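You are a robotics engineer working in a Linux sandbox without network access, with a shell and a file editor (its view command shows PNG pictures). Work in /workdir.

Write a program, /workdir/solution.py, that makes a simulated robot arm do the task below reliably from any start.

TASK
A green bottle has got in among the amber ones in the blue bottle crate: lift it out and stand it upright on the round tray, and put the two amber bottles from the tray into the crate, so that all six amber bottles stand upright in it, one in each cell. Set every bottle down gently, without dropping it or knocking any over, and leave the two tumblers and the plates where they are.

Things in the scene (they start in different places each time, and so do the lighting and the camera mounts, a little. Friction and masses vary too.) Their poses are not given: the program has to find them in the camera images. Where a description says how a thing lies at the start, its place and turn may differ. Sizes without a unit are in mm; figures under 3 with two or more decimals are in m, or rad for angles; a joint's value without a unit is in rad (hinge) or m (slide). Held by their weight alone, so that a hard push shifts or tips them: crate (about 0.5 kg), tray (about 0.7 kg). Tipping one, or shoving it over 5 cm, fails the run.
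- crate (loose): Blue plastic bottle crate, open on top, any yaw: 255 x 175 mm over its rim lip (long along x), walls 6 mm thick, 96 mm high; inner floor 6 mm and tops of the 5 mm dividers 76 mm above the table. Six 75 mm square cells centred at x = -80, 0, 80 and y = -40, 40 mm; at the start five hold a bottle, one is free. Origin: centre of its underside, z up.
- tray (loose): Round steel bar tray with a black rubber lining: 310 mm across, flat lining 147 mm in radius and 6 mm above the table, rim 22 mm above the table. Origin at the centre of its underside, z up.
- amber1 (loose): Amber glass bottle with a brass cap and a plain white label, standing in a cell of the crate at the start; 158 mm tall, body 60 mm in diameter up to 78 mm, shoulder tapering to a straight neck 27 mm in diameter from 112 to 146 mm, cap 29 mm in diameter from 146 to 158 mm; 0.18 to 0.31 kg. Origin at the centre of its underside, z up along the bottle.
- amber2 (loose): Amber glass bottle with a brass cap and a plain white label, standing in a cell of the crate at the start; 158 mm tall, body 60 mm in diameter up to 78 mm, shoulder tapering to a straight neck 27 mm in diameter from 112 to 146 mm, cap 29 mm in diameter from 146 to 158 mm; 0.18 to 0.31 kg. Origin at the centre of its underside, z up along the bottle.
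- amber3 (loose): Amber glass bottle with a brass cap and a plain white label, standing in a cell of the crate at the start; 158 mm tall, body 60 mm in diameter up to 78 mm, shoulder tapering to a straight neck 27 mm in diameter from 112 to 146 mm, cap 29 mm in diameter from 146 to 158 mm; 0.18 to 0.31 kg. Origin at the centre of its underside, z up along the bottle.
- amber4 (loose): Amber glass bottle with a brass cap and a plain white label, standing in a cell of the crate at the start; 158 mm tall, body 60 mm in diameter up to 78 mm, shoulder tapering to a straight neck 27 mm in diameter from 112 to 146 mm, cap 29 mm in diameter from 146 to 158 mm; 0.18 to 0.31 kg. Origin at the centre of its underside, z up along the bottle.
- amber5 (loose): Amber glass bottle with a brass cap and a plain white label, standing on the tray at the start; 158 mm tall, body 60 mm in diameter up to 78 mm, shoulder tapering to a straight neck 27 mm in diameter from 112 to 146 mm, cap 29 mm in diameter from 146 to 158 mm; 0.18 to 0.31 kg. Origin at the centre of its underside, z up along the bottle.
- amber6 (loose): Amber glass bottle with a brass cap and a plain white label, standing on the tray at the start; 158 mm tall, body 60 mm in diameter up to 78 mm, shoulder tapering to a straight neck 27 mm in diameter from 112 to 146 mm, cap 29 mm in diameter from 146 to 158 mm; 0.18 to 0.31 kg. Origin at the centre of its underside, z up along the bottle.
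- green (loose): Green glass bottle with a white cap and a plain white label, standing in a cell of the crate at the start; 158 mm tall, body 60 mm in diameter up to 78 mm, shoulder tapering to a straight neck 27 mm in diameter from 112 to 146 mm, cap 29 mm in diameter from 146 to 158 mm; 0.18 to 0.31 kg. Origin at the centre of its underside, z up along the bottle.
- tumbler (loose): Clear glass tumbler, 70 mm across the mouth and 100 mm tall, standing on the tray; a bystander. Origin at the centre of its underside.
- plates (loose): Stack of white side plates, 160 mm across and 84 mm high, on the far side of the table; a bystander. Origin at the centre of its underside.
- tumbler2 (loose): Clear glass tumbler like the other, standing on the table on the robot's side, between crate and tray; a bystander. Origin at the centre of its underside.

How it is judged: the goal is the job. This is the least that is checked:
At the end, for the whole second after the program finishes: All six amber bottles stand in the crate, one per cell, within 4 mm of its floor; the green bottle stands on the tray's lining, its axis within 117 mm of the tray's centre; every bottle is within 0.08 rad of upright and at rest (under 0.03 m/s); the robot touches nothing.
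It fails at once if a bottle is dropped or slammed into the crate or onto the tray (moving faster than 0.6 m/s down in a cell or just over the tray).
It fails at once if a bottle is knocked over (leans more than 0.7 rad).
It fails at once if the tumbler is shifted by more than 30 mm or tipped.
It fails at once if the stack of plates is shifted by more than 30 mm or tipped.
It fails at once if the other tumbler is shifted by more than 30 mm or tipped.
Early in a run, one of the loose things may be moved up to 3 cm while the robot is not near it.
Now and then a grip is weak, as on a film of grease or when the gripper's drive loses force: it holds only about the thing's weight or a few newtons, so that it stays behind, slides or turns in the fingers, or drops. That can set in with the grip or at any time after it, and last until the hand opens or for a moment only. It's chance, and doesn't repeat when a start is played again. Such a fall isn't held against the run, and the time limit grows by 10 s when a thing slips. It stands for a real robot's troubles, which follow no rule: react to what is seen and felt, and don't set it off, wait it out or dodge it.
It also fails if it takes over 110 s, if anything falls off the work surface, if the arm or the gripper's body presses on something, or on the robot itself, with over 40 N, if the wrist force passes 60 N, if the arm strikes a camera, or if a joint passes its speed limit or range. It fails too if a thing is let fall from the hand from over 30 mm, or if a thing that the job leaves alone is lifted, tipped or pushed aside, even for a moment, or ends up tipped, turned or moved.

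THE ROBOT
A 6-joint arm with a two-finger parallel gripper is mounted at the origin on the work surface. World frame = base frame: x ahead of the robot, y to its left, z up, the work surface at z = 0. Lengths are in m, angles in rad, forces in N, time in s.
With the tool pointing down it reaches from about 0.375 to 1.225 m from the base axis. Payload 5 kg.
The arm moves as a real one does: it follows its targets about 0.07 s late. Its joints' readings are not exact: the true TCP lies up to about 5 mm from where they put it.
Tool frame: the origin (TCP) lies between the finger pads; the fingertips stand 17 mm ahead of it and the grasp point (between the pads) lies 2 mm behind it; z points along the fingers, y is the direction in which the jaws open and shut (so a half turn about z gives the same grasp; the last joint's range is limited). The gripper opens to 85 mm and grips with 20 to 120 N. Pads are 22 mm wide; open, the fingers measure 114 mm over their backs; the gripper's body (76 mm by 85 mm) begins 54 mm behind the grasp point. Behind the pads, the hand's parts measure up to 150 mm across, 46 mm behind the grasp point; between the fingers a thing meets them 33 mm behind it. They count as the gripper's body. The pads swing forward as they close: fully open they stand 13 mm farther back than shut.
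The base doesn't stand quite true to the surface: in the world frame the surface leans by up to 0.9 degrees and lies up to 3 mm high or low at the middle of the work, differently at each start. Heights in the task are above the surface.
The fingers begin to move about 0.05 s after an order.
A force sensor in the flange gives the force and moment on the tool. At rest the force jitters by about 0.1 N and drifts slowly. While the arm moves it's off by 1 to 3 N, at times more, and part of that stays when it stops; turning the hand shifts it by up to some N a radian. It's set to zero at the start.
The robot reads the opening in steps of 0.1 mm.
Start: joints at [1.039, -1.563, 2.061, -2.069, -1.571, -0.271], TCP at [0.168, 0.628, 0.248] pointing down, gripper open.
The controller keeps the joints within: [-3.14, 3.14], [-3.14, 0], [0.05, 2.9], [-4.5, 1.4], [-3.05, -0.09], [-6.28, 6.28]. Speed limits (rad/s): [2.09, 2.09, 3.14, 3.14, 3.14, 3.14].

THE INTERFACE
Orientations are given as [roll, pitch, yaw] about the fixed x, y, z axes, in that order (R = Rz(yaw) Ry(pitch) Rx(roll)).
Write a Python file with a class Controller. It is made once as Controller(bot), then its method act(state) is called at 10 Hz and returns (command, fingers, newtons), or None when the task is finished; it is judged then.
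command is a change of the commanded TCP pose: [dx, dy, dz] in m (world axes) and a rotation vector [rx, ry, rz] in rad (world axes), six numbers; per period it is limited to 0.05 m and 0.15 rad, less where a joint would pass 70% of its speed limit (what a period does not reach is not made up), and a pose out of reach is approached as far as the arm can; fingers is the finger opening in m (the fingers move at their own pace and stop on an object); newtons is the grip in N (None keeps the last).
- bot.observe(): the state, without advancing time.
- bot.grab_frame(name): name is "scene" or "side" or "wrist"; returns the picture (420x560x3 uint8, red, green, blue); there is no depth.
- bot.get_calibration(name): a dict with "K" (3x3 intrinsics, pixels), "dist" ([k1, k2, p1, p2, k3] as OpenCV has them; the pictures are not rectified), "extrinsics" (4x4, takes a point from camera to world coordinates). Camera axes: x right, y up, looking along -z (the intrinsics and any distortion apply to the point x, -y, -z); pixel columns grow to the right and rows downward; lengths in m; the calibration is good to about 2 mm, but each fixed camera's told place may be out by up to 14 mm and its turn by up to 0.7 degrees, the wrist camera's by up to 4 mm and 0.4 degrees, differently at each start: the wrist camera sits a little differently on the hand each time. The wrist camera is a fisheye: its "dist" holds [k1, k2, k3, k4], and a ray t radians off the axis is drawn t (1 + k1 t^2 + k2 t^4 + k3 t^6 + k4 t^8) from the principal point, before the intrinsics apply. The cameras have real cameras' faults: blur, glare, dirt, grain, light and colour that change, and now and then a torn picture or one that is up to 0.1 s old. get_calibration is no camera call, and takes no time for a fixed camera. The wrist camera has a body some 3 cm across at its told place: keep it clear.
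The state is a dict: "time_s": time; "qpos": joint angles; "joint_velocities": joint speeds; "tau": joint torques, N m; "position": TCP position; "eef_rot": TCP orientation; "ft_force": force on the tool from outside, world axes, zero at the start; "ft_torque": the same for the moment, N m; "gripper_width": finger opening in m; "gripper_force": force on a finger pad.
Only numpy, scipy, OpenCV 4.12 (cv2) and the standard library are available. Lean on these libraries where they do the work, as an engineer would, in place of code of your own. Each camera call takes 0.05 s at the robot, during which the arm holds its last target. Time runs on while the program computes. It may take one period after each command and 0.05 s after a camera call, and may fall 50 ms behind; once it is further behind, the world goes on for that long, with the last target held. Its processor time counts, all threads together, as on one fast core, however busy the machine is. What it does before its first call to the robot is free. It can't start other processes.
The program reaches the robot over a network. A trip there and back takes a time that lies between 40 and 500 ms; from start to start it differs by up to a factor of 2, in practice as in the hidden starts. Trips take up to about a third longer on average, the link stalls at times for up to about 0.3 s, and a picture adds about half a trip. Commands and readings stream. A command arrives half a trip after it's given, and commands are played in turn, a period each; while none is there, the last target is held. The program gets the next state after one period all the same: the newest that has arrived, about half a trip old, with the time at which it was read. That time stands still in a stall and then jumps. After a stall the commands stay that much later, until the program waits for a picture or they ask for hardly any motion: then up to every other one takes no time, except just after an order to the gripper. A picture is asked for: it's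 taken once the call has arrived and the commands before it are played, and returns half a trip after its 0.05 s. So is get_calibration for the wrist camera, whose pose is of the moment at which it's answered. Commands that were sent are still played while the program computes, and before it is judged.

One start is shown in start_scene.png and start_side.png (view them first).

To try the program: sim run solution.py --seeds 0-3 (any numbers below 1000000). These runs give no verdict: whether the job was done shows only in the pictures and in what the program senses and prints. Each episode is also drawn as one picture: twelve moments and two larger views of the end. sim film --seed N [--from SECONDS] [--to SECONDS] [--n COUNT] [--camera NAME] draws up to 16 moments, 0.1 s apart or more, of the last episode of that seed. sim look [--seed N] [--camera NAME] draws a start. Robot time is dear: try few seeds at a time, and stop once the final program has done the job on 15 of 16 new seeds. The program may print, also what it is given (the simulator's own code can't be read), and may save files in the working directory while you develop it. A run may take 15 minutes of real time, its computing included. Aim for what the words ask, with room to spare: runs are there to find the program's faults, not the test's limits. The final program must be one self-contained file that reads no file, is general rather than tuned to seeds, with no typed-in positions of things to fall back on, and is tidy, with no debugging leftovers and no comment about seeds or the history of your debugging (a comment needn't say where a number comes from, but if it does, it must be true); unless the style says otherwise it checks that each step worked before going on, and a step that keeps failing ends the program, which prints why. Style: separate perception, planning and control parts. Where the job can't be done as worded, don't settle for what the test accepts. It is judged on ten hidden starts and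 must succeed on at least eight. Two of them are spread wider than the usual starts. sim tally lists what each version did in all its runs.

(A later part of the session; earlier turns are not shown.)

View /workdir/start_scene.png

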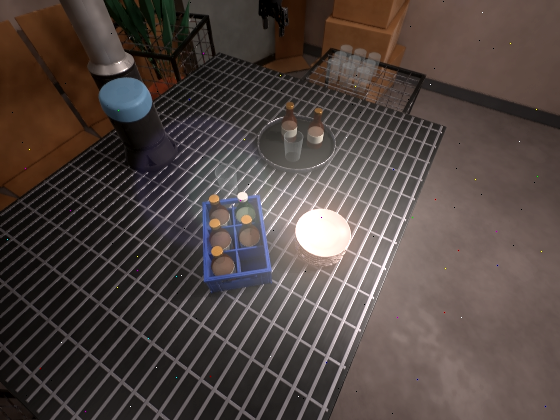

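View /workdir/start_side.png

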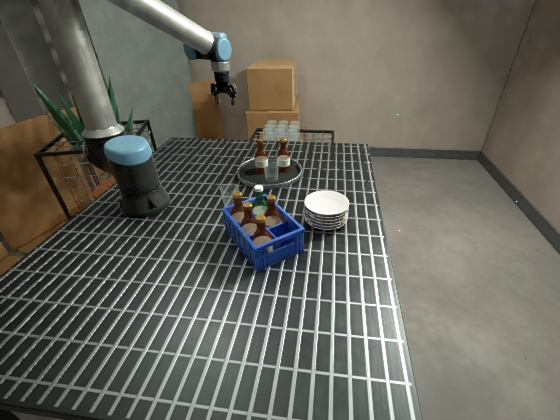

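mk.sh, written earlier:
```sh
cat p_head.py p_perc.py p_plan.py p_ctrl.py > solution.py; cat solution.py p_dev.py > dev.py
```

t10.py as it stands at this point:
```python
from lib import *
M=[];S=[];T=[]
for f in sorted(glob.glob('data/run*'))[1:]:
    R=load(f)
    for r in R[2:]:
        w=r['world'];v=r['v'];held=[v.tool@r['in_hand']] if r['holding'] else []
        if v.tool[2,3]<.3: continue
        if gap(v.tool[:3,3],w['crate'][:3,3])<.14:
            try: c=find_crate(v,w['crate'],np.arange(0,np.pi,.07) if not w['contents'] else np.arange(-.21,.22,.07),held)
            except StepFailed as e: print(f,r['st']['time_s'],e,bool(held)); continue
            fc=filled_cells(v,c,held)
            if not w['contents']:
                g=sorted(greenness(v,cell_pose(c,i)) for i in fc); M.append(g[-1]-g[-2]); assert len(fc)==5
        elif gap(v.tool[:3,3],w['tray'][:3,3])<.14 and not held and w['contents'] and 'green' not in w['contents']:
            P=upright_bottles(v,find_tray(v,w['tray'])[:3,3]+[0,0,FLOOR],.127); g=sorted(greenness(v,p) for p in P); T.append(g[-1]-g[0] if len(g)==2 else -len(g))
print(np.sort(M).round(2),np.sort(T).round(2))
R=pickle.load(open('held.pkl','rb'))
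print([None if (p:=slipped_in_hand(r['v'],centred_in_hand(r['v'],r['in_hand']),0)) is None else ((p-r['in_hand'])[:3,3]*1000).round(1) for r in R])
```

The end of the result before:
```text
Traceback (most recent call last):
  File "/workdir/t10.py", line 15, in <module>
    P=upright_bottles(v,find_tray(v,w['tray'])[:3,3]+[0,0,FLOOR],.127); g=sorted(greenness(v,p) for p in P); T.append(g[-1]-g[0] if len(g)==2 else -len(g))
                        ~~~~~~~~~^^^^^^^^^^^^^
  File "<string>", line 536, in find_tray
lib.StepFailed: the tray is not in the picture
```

```bash
cd /workdir; sed -i "s/        if v.tool\[2,3\]<.3: continue/        if v.tool[2,3]<.3 or r['st']['time_s']>100: continue/" t10.py; python3 t10.py; cat solution.py | sed -n '/^# Control/,$p'
```

```text
data/run_215224.pkl 37.7167 the crate's edges are not clear True
data/run_215816.pkl 32.8333 the crate's edges are not clear True
[0.2  0.2  0.2  0.34 0.34 0.34 0.82 0.91 0.98 1.01 1.02 1.04 1.05 1.05 1.07 1.07 1.08 1.08 1.09 1.09 1.1  1.11 1.12 1.13 1.13 1.15 1.15 1.15 1.19 1.2  1.21 1.24 1.25
 1.26 1.28 1.35 1.36 1.37 1.49 1.52] [0.32 0.88 0.92 0.97 1.   1.05 1.07 1.15 1.15 1.16 1.19 1.28 1.35 1.5 ]
[None, None, None, None, None, None, None, None, None, None, None, None, None, None, None, None, None, None, None, None, None, None, None, None, None, array([-2.7, -1. ,  4. ]), array([-0.9, -1. ,  3. ]), None, None, None, None, None, None, None, None, None, None, None, None, None, None, None, None, None, None, None, None, None, None, None, None, None, None, None, None, None, None, array([ 3.6,  0.5, -0.1]), array([ 3.6,  0.5, -0.1]), None, None, None, None, None, None, None, None, None, None, None, None, None, None, None, None, None, None, None, None, None, None, None]
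# Control
# ======================================================================================

OPENING, GRIP_FORCE = 0.060, 30.0
TOUCH_FORCE = 5.0
FEEL_LEAD = 0.32                    # s of travel
MAX_SLIDE = 0.007                   # a bottle that slides farther on being lifted is gripped anew
ATTEMPTS, SETBACKS = 3, 3


class GripLost(StepFailed):
    """The bottle has left the fingers."""


class Arm:
    """Motions, written as generators that yield one command per period."""

    def __init__(self, bot):
        self.bot, self.state = bot, bot.observe()
        self.target = self.pose
        self.lens = WristCamera(bot.get_calibration("wrist"), self.pose)
        self.fingers, self.holding = 0.085, False
        self.rest_force = np.zeros(3)

    @property
    def pose(self):
        return make_pose(self.state["position"], Rotation.from_euler("xyz", self.state["eef_rot"]).as_matrix())

    @property
    def width(self):
        return self.state["gripper_width"]

    def step(self, target=None):
        target = self.target if target is None else target
        turn = Rotation.from_matrix(target[:3, :3] @ self.target[:3, :3].T).as_rotvec()
        command, self.target = np.r_[target[:3, 3] - self.target[:3, 3], turn], target
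        yield command, self.fingers, GRIP_FORCE
        if self.holding and self.width < 2 * NECK_RADIUS - 0.006:
            self.holding = False
            raise GripLost("the bottle slipped out of the fingers")

    def wait(self, periods):
        for _ in range(periods):
            yield from self.step()

    def move(self, goal, speed=0.45):
        for pose in smooth_path(self.target, goal, speed, 0.7 if self.holding else 1.5):
            yield from self.step(pose)

    def rise_to(self, height, speed=0.3):
        if self.target[2, 3] < height - 0.002:
            yield from self.move(self.at_height(height), speed)

    def at_height(self, height):
        return make_pose((*self.target[:2, 3], height), self.target[:3, :3])

    def look(self):
        """A wrist picture with the arm at rest. The force sensor is tared at the same time."""
        yield from self.wait(2)
        image = self.bot.grab_frame("wrist")
        self.state = self.bot.observe()
        self.rest_force = self.state["ft_force"].copy()
        if not np.allclose(self.pose, self.target, atol=[0.005, 0.005, 0.005, 0.001]):
            self.target = self.pose     # a limit has cut a command short
        return WristView(image, self.lens, self.pose, self.width)

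    def feel_down(self, *stages):
        """Go down in stages of (height, speed) until something pushes back; returns whether it did.

        Readings come late, so the target never runs more than FEEL_LEAD ahead of the last one.
        """
        bottom = stages[-1][0]
        for _ in range(100):
            reached, now = self.state["position"][2], self.target[2, 3]
            push = self.state["ft_force"] - self.rest_force
            if push[2] > TOUCH_FORCE or np.linalg.norm(push) > 2 * TOUCH_FORCE:
                yield from self.step(self.at_height(min(reached, now + 0.01)))
                return True
            if reached < bottom + 0.0007:
                return False
            speed = next((speed for height, speed in stages if now > height), stages[-1][1])
            lowest = max(now - speed * PERIOD, reached - speed * FEEL_LEAD, bottom)
            yield from self.step(self.at_height(min(now, lowest)))
        raise StepFailed("the arm does not follow")

    def close(self):
        self.fingers, last = 0.0, self.state
        for _ in range(30):
            yield from self.step()
            if self.state["time_s"] > last["time_s"] + PERIOD / 2:
                if self.width < OPENING - 0.01 and abs(self.width - last["gripper_width"]) < 0.0004:
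                    break
                last = self.state
        self.holding = 2 * NECK_RADIUS - 0.004 < self.width < 2 * CAP_RADIUS + 0.005
        if not self.holding:
            raise StepFailed(f"the fingers closed to {self.width * 1000:.0f} mm, not on a bottle's neck")

    def open(self):
        self.fingers, self.holding = OPENING, False
        for _ in range(30):
            yield from self.step()
            if self.width > OPENING - 0.015:
                return
        raise StepFailed("the fingers do not open")


class Controller:
    def __init__(self, bot):
        self.bot, self.arm = bot, Arm(bot)
        self.world = None
        self.yaw = yaw_of(self.arm.pose)
        self.bottle = None          # the one last gripped, with the place it had then
        self.in_hand = None         # its pose in the tool frame
        self.program = self.run()

    def act(self, state):
        self.arm.state = state
        try:
            return next(self.program, None)
        except StepFailed as failure:
            self.note(f"giving up: {failure}")
            return None

    def note(self, text):
        print(f"{self.arm.state['time_s']:5.1f} s  {text}")

    def retry(self, step, *args):
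        """Run step(attempt, *args) until it works, a few times at most."""
        for attempt in range(ATTEMPTS):
            try:
                return (yield from step(attempt, *args))
            except StepFailed as failure:
                if attempt == ATTEMPTS - 1 or isinstance(failure, GripLost):
                    raise
                self.note(f"{failure}; trying again")

    def run(self):
        yield from self.retry(self.find_things)
        yield from self.retry(self.calibrate_over_crate)
        yield from self.retry(self.survey_tray)
        setbacks = 0
        while (bottle := next_bottle(self.world)) is not None:
            try:
                yield from self.transfer(bottle)
            except StepFailed as failure:
                setbacks += 1
                if setbacks > SETBACKS:
                    raise
                self.note(f"{failure}; taking stock")
                yield from self.take_stock()
        self.note("done: six amber bottles stand in the crate and the green one on the tray")

    def transfer(self, bottle):
        yield from self.retry(self.pick, bottle)
        if bottle.colour == AMBER:
            yield from self.retry(self.put_in_crate)
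            yield from self.retry(self.survey_crate)
            if len(due_on_tray(self.world)) != len(self.world.on_tray):
                raise StepFailed("the bottle is not in its cell")
        else:
            yield from self.retry(self.put_on_tray)
            yield from self.retry(self.survey_tray)
        self.note(f"{bottle.colour} bottle moved")

    def take_stock(self):
        """After a setback, free the hand and find all bottles again; one that has toppled ends the job."""
        if self.arm.holding:
            with suppress(GripLost):
                yield from self.put_back()
        yield from self.arm.rise_to(LOOK_HEIGHT)
        yield from self.arm.open()
        yield from self.retry(self.survey_crate)
        yield from self.retry(self.survey_tray)

    # ---- Looking ----

    def view_from_above(self, thing, attempt):
        """A view of a thing on the table; each further attempt looks from a little to one side."""
        arm, aside = self.arm, (0.0, 0.05, -0.05)[attempt]
        if not arm.holding:
            yield from arm.move(look_pose(thing, self.yaw, LOOK_HEIGHT, 0.075, aside))
            return (yield from arm.look())
        height = carry_height(self.world) + self.in_hand[2, 3]
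        yield from arm.rise_to(height - 0.005)
        yield from arm.move(look_pose(thing, self.yaw, height - thing[2, 3], 0.115, aside))
        return (yield from self.look_at_load())

    def look_at_load(self, just_gripped=False, rise=0.0):
        """A view from where the hand is, which also tells how the bottle now sits in it."""
        view = yield from self.arm.look()
        if just_gripped:
            self.in_hand = centred_in_hand(view, self.in_hand)
        if slipped_in_hand(view, self.in_hand, rise) is not None:
            view = yield from self.arm.look()       # a slip is believed once a second picture shows it too
            if (pose := slipped_in_hand(view, self.in_hand, rise)) is not None:
                self.note(f"the bottle has moved {1000 * np.linalg.norm(pose[:3, 3] - self.in_hand[:3, 3]):.0f} mm in the hand")
                self.in_hand = pose
        return view

    def held(self, view):
        return [view.tool @ self.in_hand] if self.arm.holding else []

    def find_things(self, attempt):
        yield from self.arm.wait(2 * attempt)
        views = [FixedView(self.bot.grab_frame(name), self.bot.get_calibration(name)) for name in ("scene", "side")]
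        self.world = World(*locate_roughly(views))

    def calibrate_over_crate(self, attempt):
        world = self.world
        first = yield from self.view_from_above(world.crate, attempt)
        world.crate = search_crate(first, world.crate, np.arange(0, np.pi, 0.07))
        self.yaw -= np.sign(self.yaw) * 0.85 * np.pi
        second = yield from self.view_from_above(world.crate, attempt)
        crate = find_crate(second, world.crate, [-0.04, 0, 0.04])
        world.contents = first_contents(second, crate)
        world.crate = calibrate([first, second], crate)
        self.yaw = working_yaw(world.crate, self.yaw)

    def survey_crate(self, attempt):
        """Update the crate's pose and, with the hand empty, see whether the last bottle has come into it."""
        world = self.world
        view = yield from self.view_from_above(world.crate, attempt)
        world.crate = find_crate(view, world.crate, np.arange(-0.21, 0.22, 0.07), self.held(view))
        if self.arm.holding:
            return
        for cell in filled_cells(view, world.crate):
            if world.contents[cell] == EMPTY:
                _, score = match_upright(view, view.clear_mask(), cell_pose(world.crate, cell), 0.008)
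                if score < MIN_MATCH or self.bottle is None:
                    raise StepFailed("a cell is covered by something other than a bottle standing in it")
                world.contents[cell] = self.bottle.colour

    def survey_tray(self, attempt):
        world = self.world
        view = yield from self.view_from_above(world.tray, attempt)
        held = self.held(view)
        world.tray = find_tray(view, world.tray, held)
        poses = upright_bottles(view, transform(world.tray, [0, 0, FLOOR]), TRAY_RADIUS - 0.025, held)
        colours = due_on_tray(world, self.bottle.colour if held else None)
        if len(poses) != len(colours):
            raise StepFailed(f"{len(poses)} bottle(s) stand on the tray where there should be {len(colours)}")
        poses.sort(key=lambda pose: greenness(view, pose))
        world.on_tray = [Bottle(colour, pose[:3, 3]) for colour, pose in zip(colours, poses)]
        world.tumbler = find_tumbler(view, world.tray, poses)

    # ---- Handling ----

    def hover_over(self, bottle):
        """Bring the open hand over the bottle; returns the bottle as seen from there."""
        arm = self.arm
        arm.fingers = OPENING
        for _ in range(ATTEMPTS):
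            yield from arm.move(grip_pose(bottle, self.yaw, HOVER))
            view = yield from arm.look()
            if poses := upright_bottles(view, bottle.position, 0.038, least_score=0.55):
                expected, bottle = bottle.position, Bottle(bottle.colour, poses[0][:3, 3])
                if gap(bottle.position, expected) < 0.005:
                    return bottle
        raise StepFailed(f"the {bottle.colour} bottle is not where it was seen")

    def pick(self, attempt, bottle):
        """Grip the bottle by cap and neck and lift it clear; if the grip gives, it is put back."""
        arm = self.arm
        self.bottle = bottle = yield from self.hover_over(bottle)
        yield from arm.move(grip_pose(bottle, self.yaw), 0.15)
        try:
            yield from arm.close()
        except StepFailed:
            yield from self.let_go()
            raise
        self.in_hand = np.linalg.inv(arm.target) @ make_pose(bottle.position)
        remove_bottle(self.world, bottle)
        yield from arm.rise_to(arm.target[2, 3] + 0.015, 0.05)
        yield from self.check_grip(just_gripped=True)
        yield from arm.rise_to(carry_height(self.world) + GRIP_HEIGHT, 0.25)
        yield from self.check_grip()

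    def check_grip(self, just_gripped=False):
        yield from self.look_at_load(just_gripped)
        if self.in_hand[2, 3] > GRIP_HEIGHT + MAX_SLIDE or self.arm.state["gripper_force"] < GRIP_FORCE / 2:
            yield from self.put_back()
            raise StepFailed("the grip was weak")

    def put_back(self):
        """Return the held bottle to where it was taken from."""
        base = self.bottle.position
        if gap(self.load_position(), base) > 0.01 or self.load_position()[2] > base[2] + 0.03:
            cell = cell_at(self.world, base)
            yield from self.carry_over(base)
            if cell is not None:
                base = yield from self.enter_cell(cell)
            yield from self.set_down(base)
        elif self.load_position()[2] > base[2] + 0.002:
            yield from self.touch_down(base)
        else:
            yield from self.let_go()

    def put_in_crate(self, attempt):
        world = self.world
        yield from self.survey_crate(attempt)
        cell = world.contents.index(EMPTY)
        yield from self.carry_over(cell_pose(world.crate, cell)[:3, 3])
        yield from self.set_down((yield from self.enter_cell(cell)))

    def put_on_tray(self, attempt):
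        yield from self.survey_tray(attempt)
        base = tray_spot(self.world)
        yield from self.carry_over(base)
        yield from self.set_down(base)

    def load_position(self):
        return (self.arm.target @ self.in_hand)[:3, 3]

    def bring_load(self, base, above, speed=0.2):
        """Move the held bottle, upright, to `above` the point `base`."""
        yield from self.arm.move(holding_pose(self.in_hand, base + [0, 0, above], self.yaw), speed)

    def carry_over(self, base):
        height = carry_height(self.world)
        yield from self.arm.rise_to(height + self.in_hand[2, 3] - 0.005)
        yield from self.bring_load(base, height - base[2], 0.3)

    def enter_cell(self, cell):
        """Line the bottle up just over the rim and feel it past the dividers; returns the cell's floor."""
        arm, world = self.arm, self.world
        yield from self.bring_load(cell_pose(world.crate, cell)[:3, 3], CRATE_RIM + 0.012)
        view = yield from self.look_at_load()
        crate, support = refine_crate(view, world.crate, 0.002, self.held(view))
        base = cell_pose(crate if support > MIN_SUPPORT else world.crate, cell)[:3, 3]
        yield from self.bring_load(base, CRATE_RIM)
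        if (yield from arm.feel_down((arm.target[2, 3] - (CRATE_RIM - DIVIDER_TOP) - 0.012, 0.025))):
            raise StepFailed("the bottle caught on the crate")
        return base

    def set_down(self, base):
        """Lower the bottle from straight above `base`, checking on the way how far it hangs down."""
        yield from self.bring_load(base, 0.024)
        yield from self.look_at_load()
        yield from self.bring_load(base, min(0.011, self.load_position()[2] - base[2]), 0.05)
        yield from self.touch_down(base)

    def touch_down(self, base):
        """Creep down until the bottle is felt or seen to rest on the floor, and let go."""
        arm = self.arm
        expected = arm.target[2, 3] - (self.load_position()[2] - base[2])
        if not (yield from arm.feel_down((expected + 0.005, 0.01), (expected - 0.009, 0.005))):
            yield from self.look_at_load(rise=0.012)    # in a weak grip it slides up rather than push back
            if self.load_position()[2] < base[2] - 0.006:
                raise StepFailed("the bottle found no floor")
        yield from self.let_go()

    def let_go(self):
        yield from self.arm.wait(1)
        yield from self.arm.open()
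        yield from self.arm.rise_to(self.arm.target[2, 3] + HOVER)
```

```bash
cd /workdir; python3 - <<'E'
s=open('p_ctrl.py').read()
s=s.replace("bring_load(base, 0.024)","bring_load(base, 0.04)").replace("base[2]), 0.05)","base[2]), 0.08)")
s=s.replace("self.load_position()[2] > base[2] + 0.03:","self.load_position()[2] > base[2] + 0.02:")
s=s.replace('''                self.note(f"the bottle has moved {1000 * np.linalg.norm(pose[:3, 3] - self.in_hand[:3, 3]):.0f} mm in the hand")
''','''                slip = np.linalg.norm(pose[:3, 3] - self.in_hand[:3, 3])
                self.note(f"the bottle has moved {1000 * slip:.0f} mm in the hand")
''')
open('p_ctrl.py','w').write(s)
E
cat > p_inj.py <<'E'
_D=Controller
class Controller(_D):
    n=0;t=0;was=False;left=0;done=set()
    def act(s,st):
        r=_D.act(s,st)
        if s.arm.holding and not s.was: s.n+=1; s.t=0
        s.was=s.arm.holding; s.t+=1
        z=s.arm.target[2,3]
        if s.arm.holding and s.n not in s.done and ((s.n==1 and s.t>40 and z<.215) or (s.n==2 and z>.19)): s.done.add(s.n); s.left=3; print('inject',st['time_s'],st['position'])
        if r and s.left: s.left-=1; return r[0],.036,r[2]
        return r
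E
sh mk.sh; cat dev.py p_inj.py > inj.py; sim run inj.py --seeds 19
```

```text
seed 19: ran (88.68 s, 1.86 s of it while the program computed)
  peaks (forces smoothed over 0.04 s; joint_speed as a share of its limit): {'wrist_N': 20.84, 'joint_speed': 0.47}
  printed:
    inject 25.3083 [ 0.4912 -0.3771  0.2218]
     26.1 s  the bottle slipped out of the fingers; taking stock
    inject 37.8167 [ 0.6085 -0.2469  0.1594]
     38.5 s  the bottle slipped out of the fingers; taking stock
     50.0 s  the bottle has moved 15 mm in the hand
     51.1 s  the grip was weak; trying again
     68.7 s  green bottle moved
     87.2 s  amber bottle moved
     87.2 s  done: six amber bottles stand in the crate and the green one on the tray
    /workdir/data/run_219353.pkl
seed 19 drawn, picture: /workdir/pics/film_29_19.png
1 run
```

```bash
cd /workdir; sim run solution.py --seeds 100-103; sim run solution.py --seeds 104-107
```

```text
seed 100: ran (65.32 s, 1.52 s of it while the program computed)
  peaks (forces smoothed over 0.04 s; joint_speed as a share of its limit): {'wrist_N': 16.75, 'joint_speed': 0.49}
  printed:
     28.6 s  amber bottle moved
     44.9 s  green bottle moved
     63.9 s  amber bottle moved
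     63.9 s  done: six amber bottles stand in the crate and the green one on the tray
seed 101: ran (69.73 s, 1.6 s of it while the program computed)
  peaks (forces smoothed over 0.04 s; joint_speed as a share of its limit): {'wrist_N': 21.37, 'joint_speed': 0.47}
  printed:
     31.2 s  amber bottle moved
     49.3 s  green bottle moved
     68.3 s  amber bottle moved
     68.3 s  done: six amber bottles stand in the crate and the green one on the tray
seed 102: ran (66.66 s, 1.27 s of it while the program computed)
  peaks (forces smoothed over 0.04 s; joint_speed as a share of its limit): {'wrist_N': 23.49, 'joint_speed': 0.49}
  printed:
     29.4 s  amber bottle moved
     45.6 s  green bottle moved
     65.3 s  amber bottle moved
     65.3 s  done: six amber bottles stand in the crate and the green one on the tray
seed 103: ran (72.33 s, 1.67 s of it while the program computed)
  peaks (forces smoothed over 0.04 s; joint_speed as a share of its limit): {'wrist_N': 21.46, 'joint_speed': 0.49}
  printed:
     30.9 s  amber bottle moved
     47.3 s  green bottle moved
     51.8 s  the bottle has moved 15 mm in the hand
     52.9 s  the grip was weak; trying again
     70.8 s  amber bottle moved
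     70.8 s  done: six amber bottles stand in the crate and the green one on the tray
seed 100 drawn, picture: /workdir/pics/film_33_100.png
seed 101 drawn, picture: /workdir/pics/film_33_101.png
seed 102 drawn, picture: /workdir/pics/film_33_102.png
seed 103 drawn, picture: /workdir/pics/film_33_103.png
4 run
seed 104: ran (65.04 s, 1.61 s of it while the program computed)
  peaks (forces smoothed over 0.04 s; joint_speed as a share of its limit): {'wrist_N': 18.73, 'joint_speed': 0.5}
  printed:
     17.9 s  the bottle has moved 5 mm in the hand
     29.3 s  amber bottle moved
     45.4 s  green bottle moved
     63.5 s  amber bottle moved
     63.5 s  done: six amber bottles stand in the crate and the green one on the tray
seed 105: ran (69.77 s, 1.66 s of it while the program computed)
  peaks (forces smoothed over 0.04 s; joint_speed as a share of its limit): {'wrist_N': 22.92, 'joint_speed': 0.48}
  printed:
     31.2 s  amber bottle moved
     48.4 s  green bottle moved
     68.3 s  amber bottle moved
     68.3 s  done: six amber bottles stand in the crate and the green one on the tray
seed 106: ran (67.53 s, 1.65 s of it while the program computed)
  peaks (forces smoothed over 0.04 s; joint_speed as a share of its limit): {'wrist_N': 17.73, 'joint_speed': 0.47}
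  printed:
     30.2 s  amber bottle moved
     46.9 s  green bottle moved
     58.0 s  the bottle has moved 4 mm in the hand
     66.1 s  amber bottle moved
     66.1 s  done: six amber bottles stand in the crate and the green one on the tray
seed 107: ran (65.37 s, 1.43 s of it while the program computed)
  peaks (forces smoothed over 0.04 s; joint_speed as a share of its limit): {'wrist_N': 19.63, 'joint_speed': 0.5}
  printed:
     29.2 s  amber bottle moved
     45.3 s  green bottle moved
     63.9 s  amber bottle moved
     63.9 s  done: six amber bottles stand in the crate and the green one on the tray
seed 104 drawn, picture: /workdir/pics/film_37_104.png
seed 105 drawn, picture: /workdir/pics/film_37_105.png
seed 106 drawn, picture: /workdir/pics/film_37_106.png
seed 107 drawn, picture: /workdir/pics/film_37_107.png
4 run
```

```bash
cd /workdir; cat > mont.py <<'E'
import cv2,numpy as np,glob,sys
rows=[]
for s in sys.argv[1:]:
    im=cv2.imread(sorted(glob.glob(f'pics/film_*_{s}.png'))[-1])
    a=cv2.resize(im[50:200,60:250],(380,300),interpolation=cv2.INTER_CUBIC);b=cv2.resize(im[500:650,960:1150],(380,300),interpolation=cv2.INTER_CUBIC)
    w=cv2.resize(im[760:960,180:420],(360,300),interpolation=cv2.INTER_CUBIC);sd=cv2.resize(im[810:1030,740:1040],(410,300),interpolation=cv2.INTER_CUBIC)
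    r=np.hstack([a,b,w,sd]);cv2.putText(r,s,(5,25),0,.8,(0,0,255),2);rows.append(r)
cv2.imwrite('m.png',np.vstack(rows[:4]));cv2.imwrite('m2.png',np.vstack(rows[4:]))
E
python3 mont.py 100 101 102 103 104 105 106 107
```

View /workdir/m.png

View /workdir/m2.png

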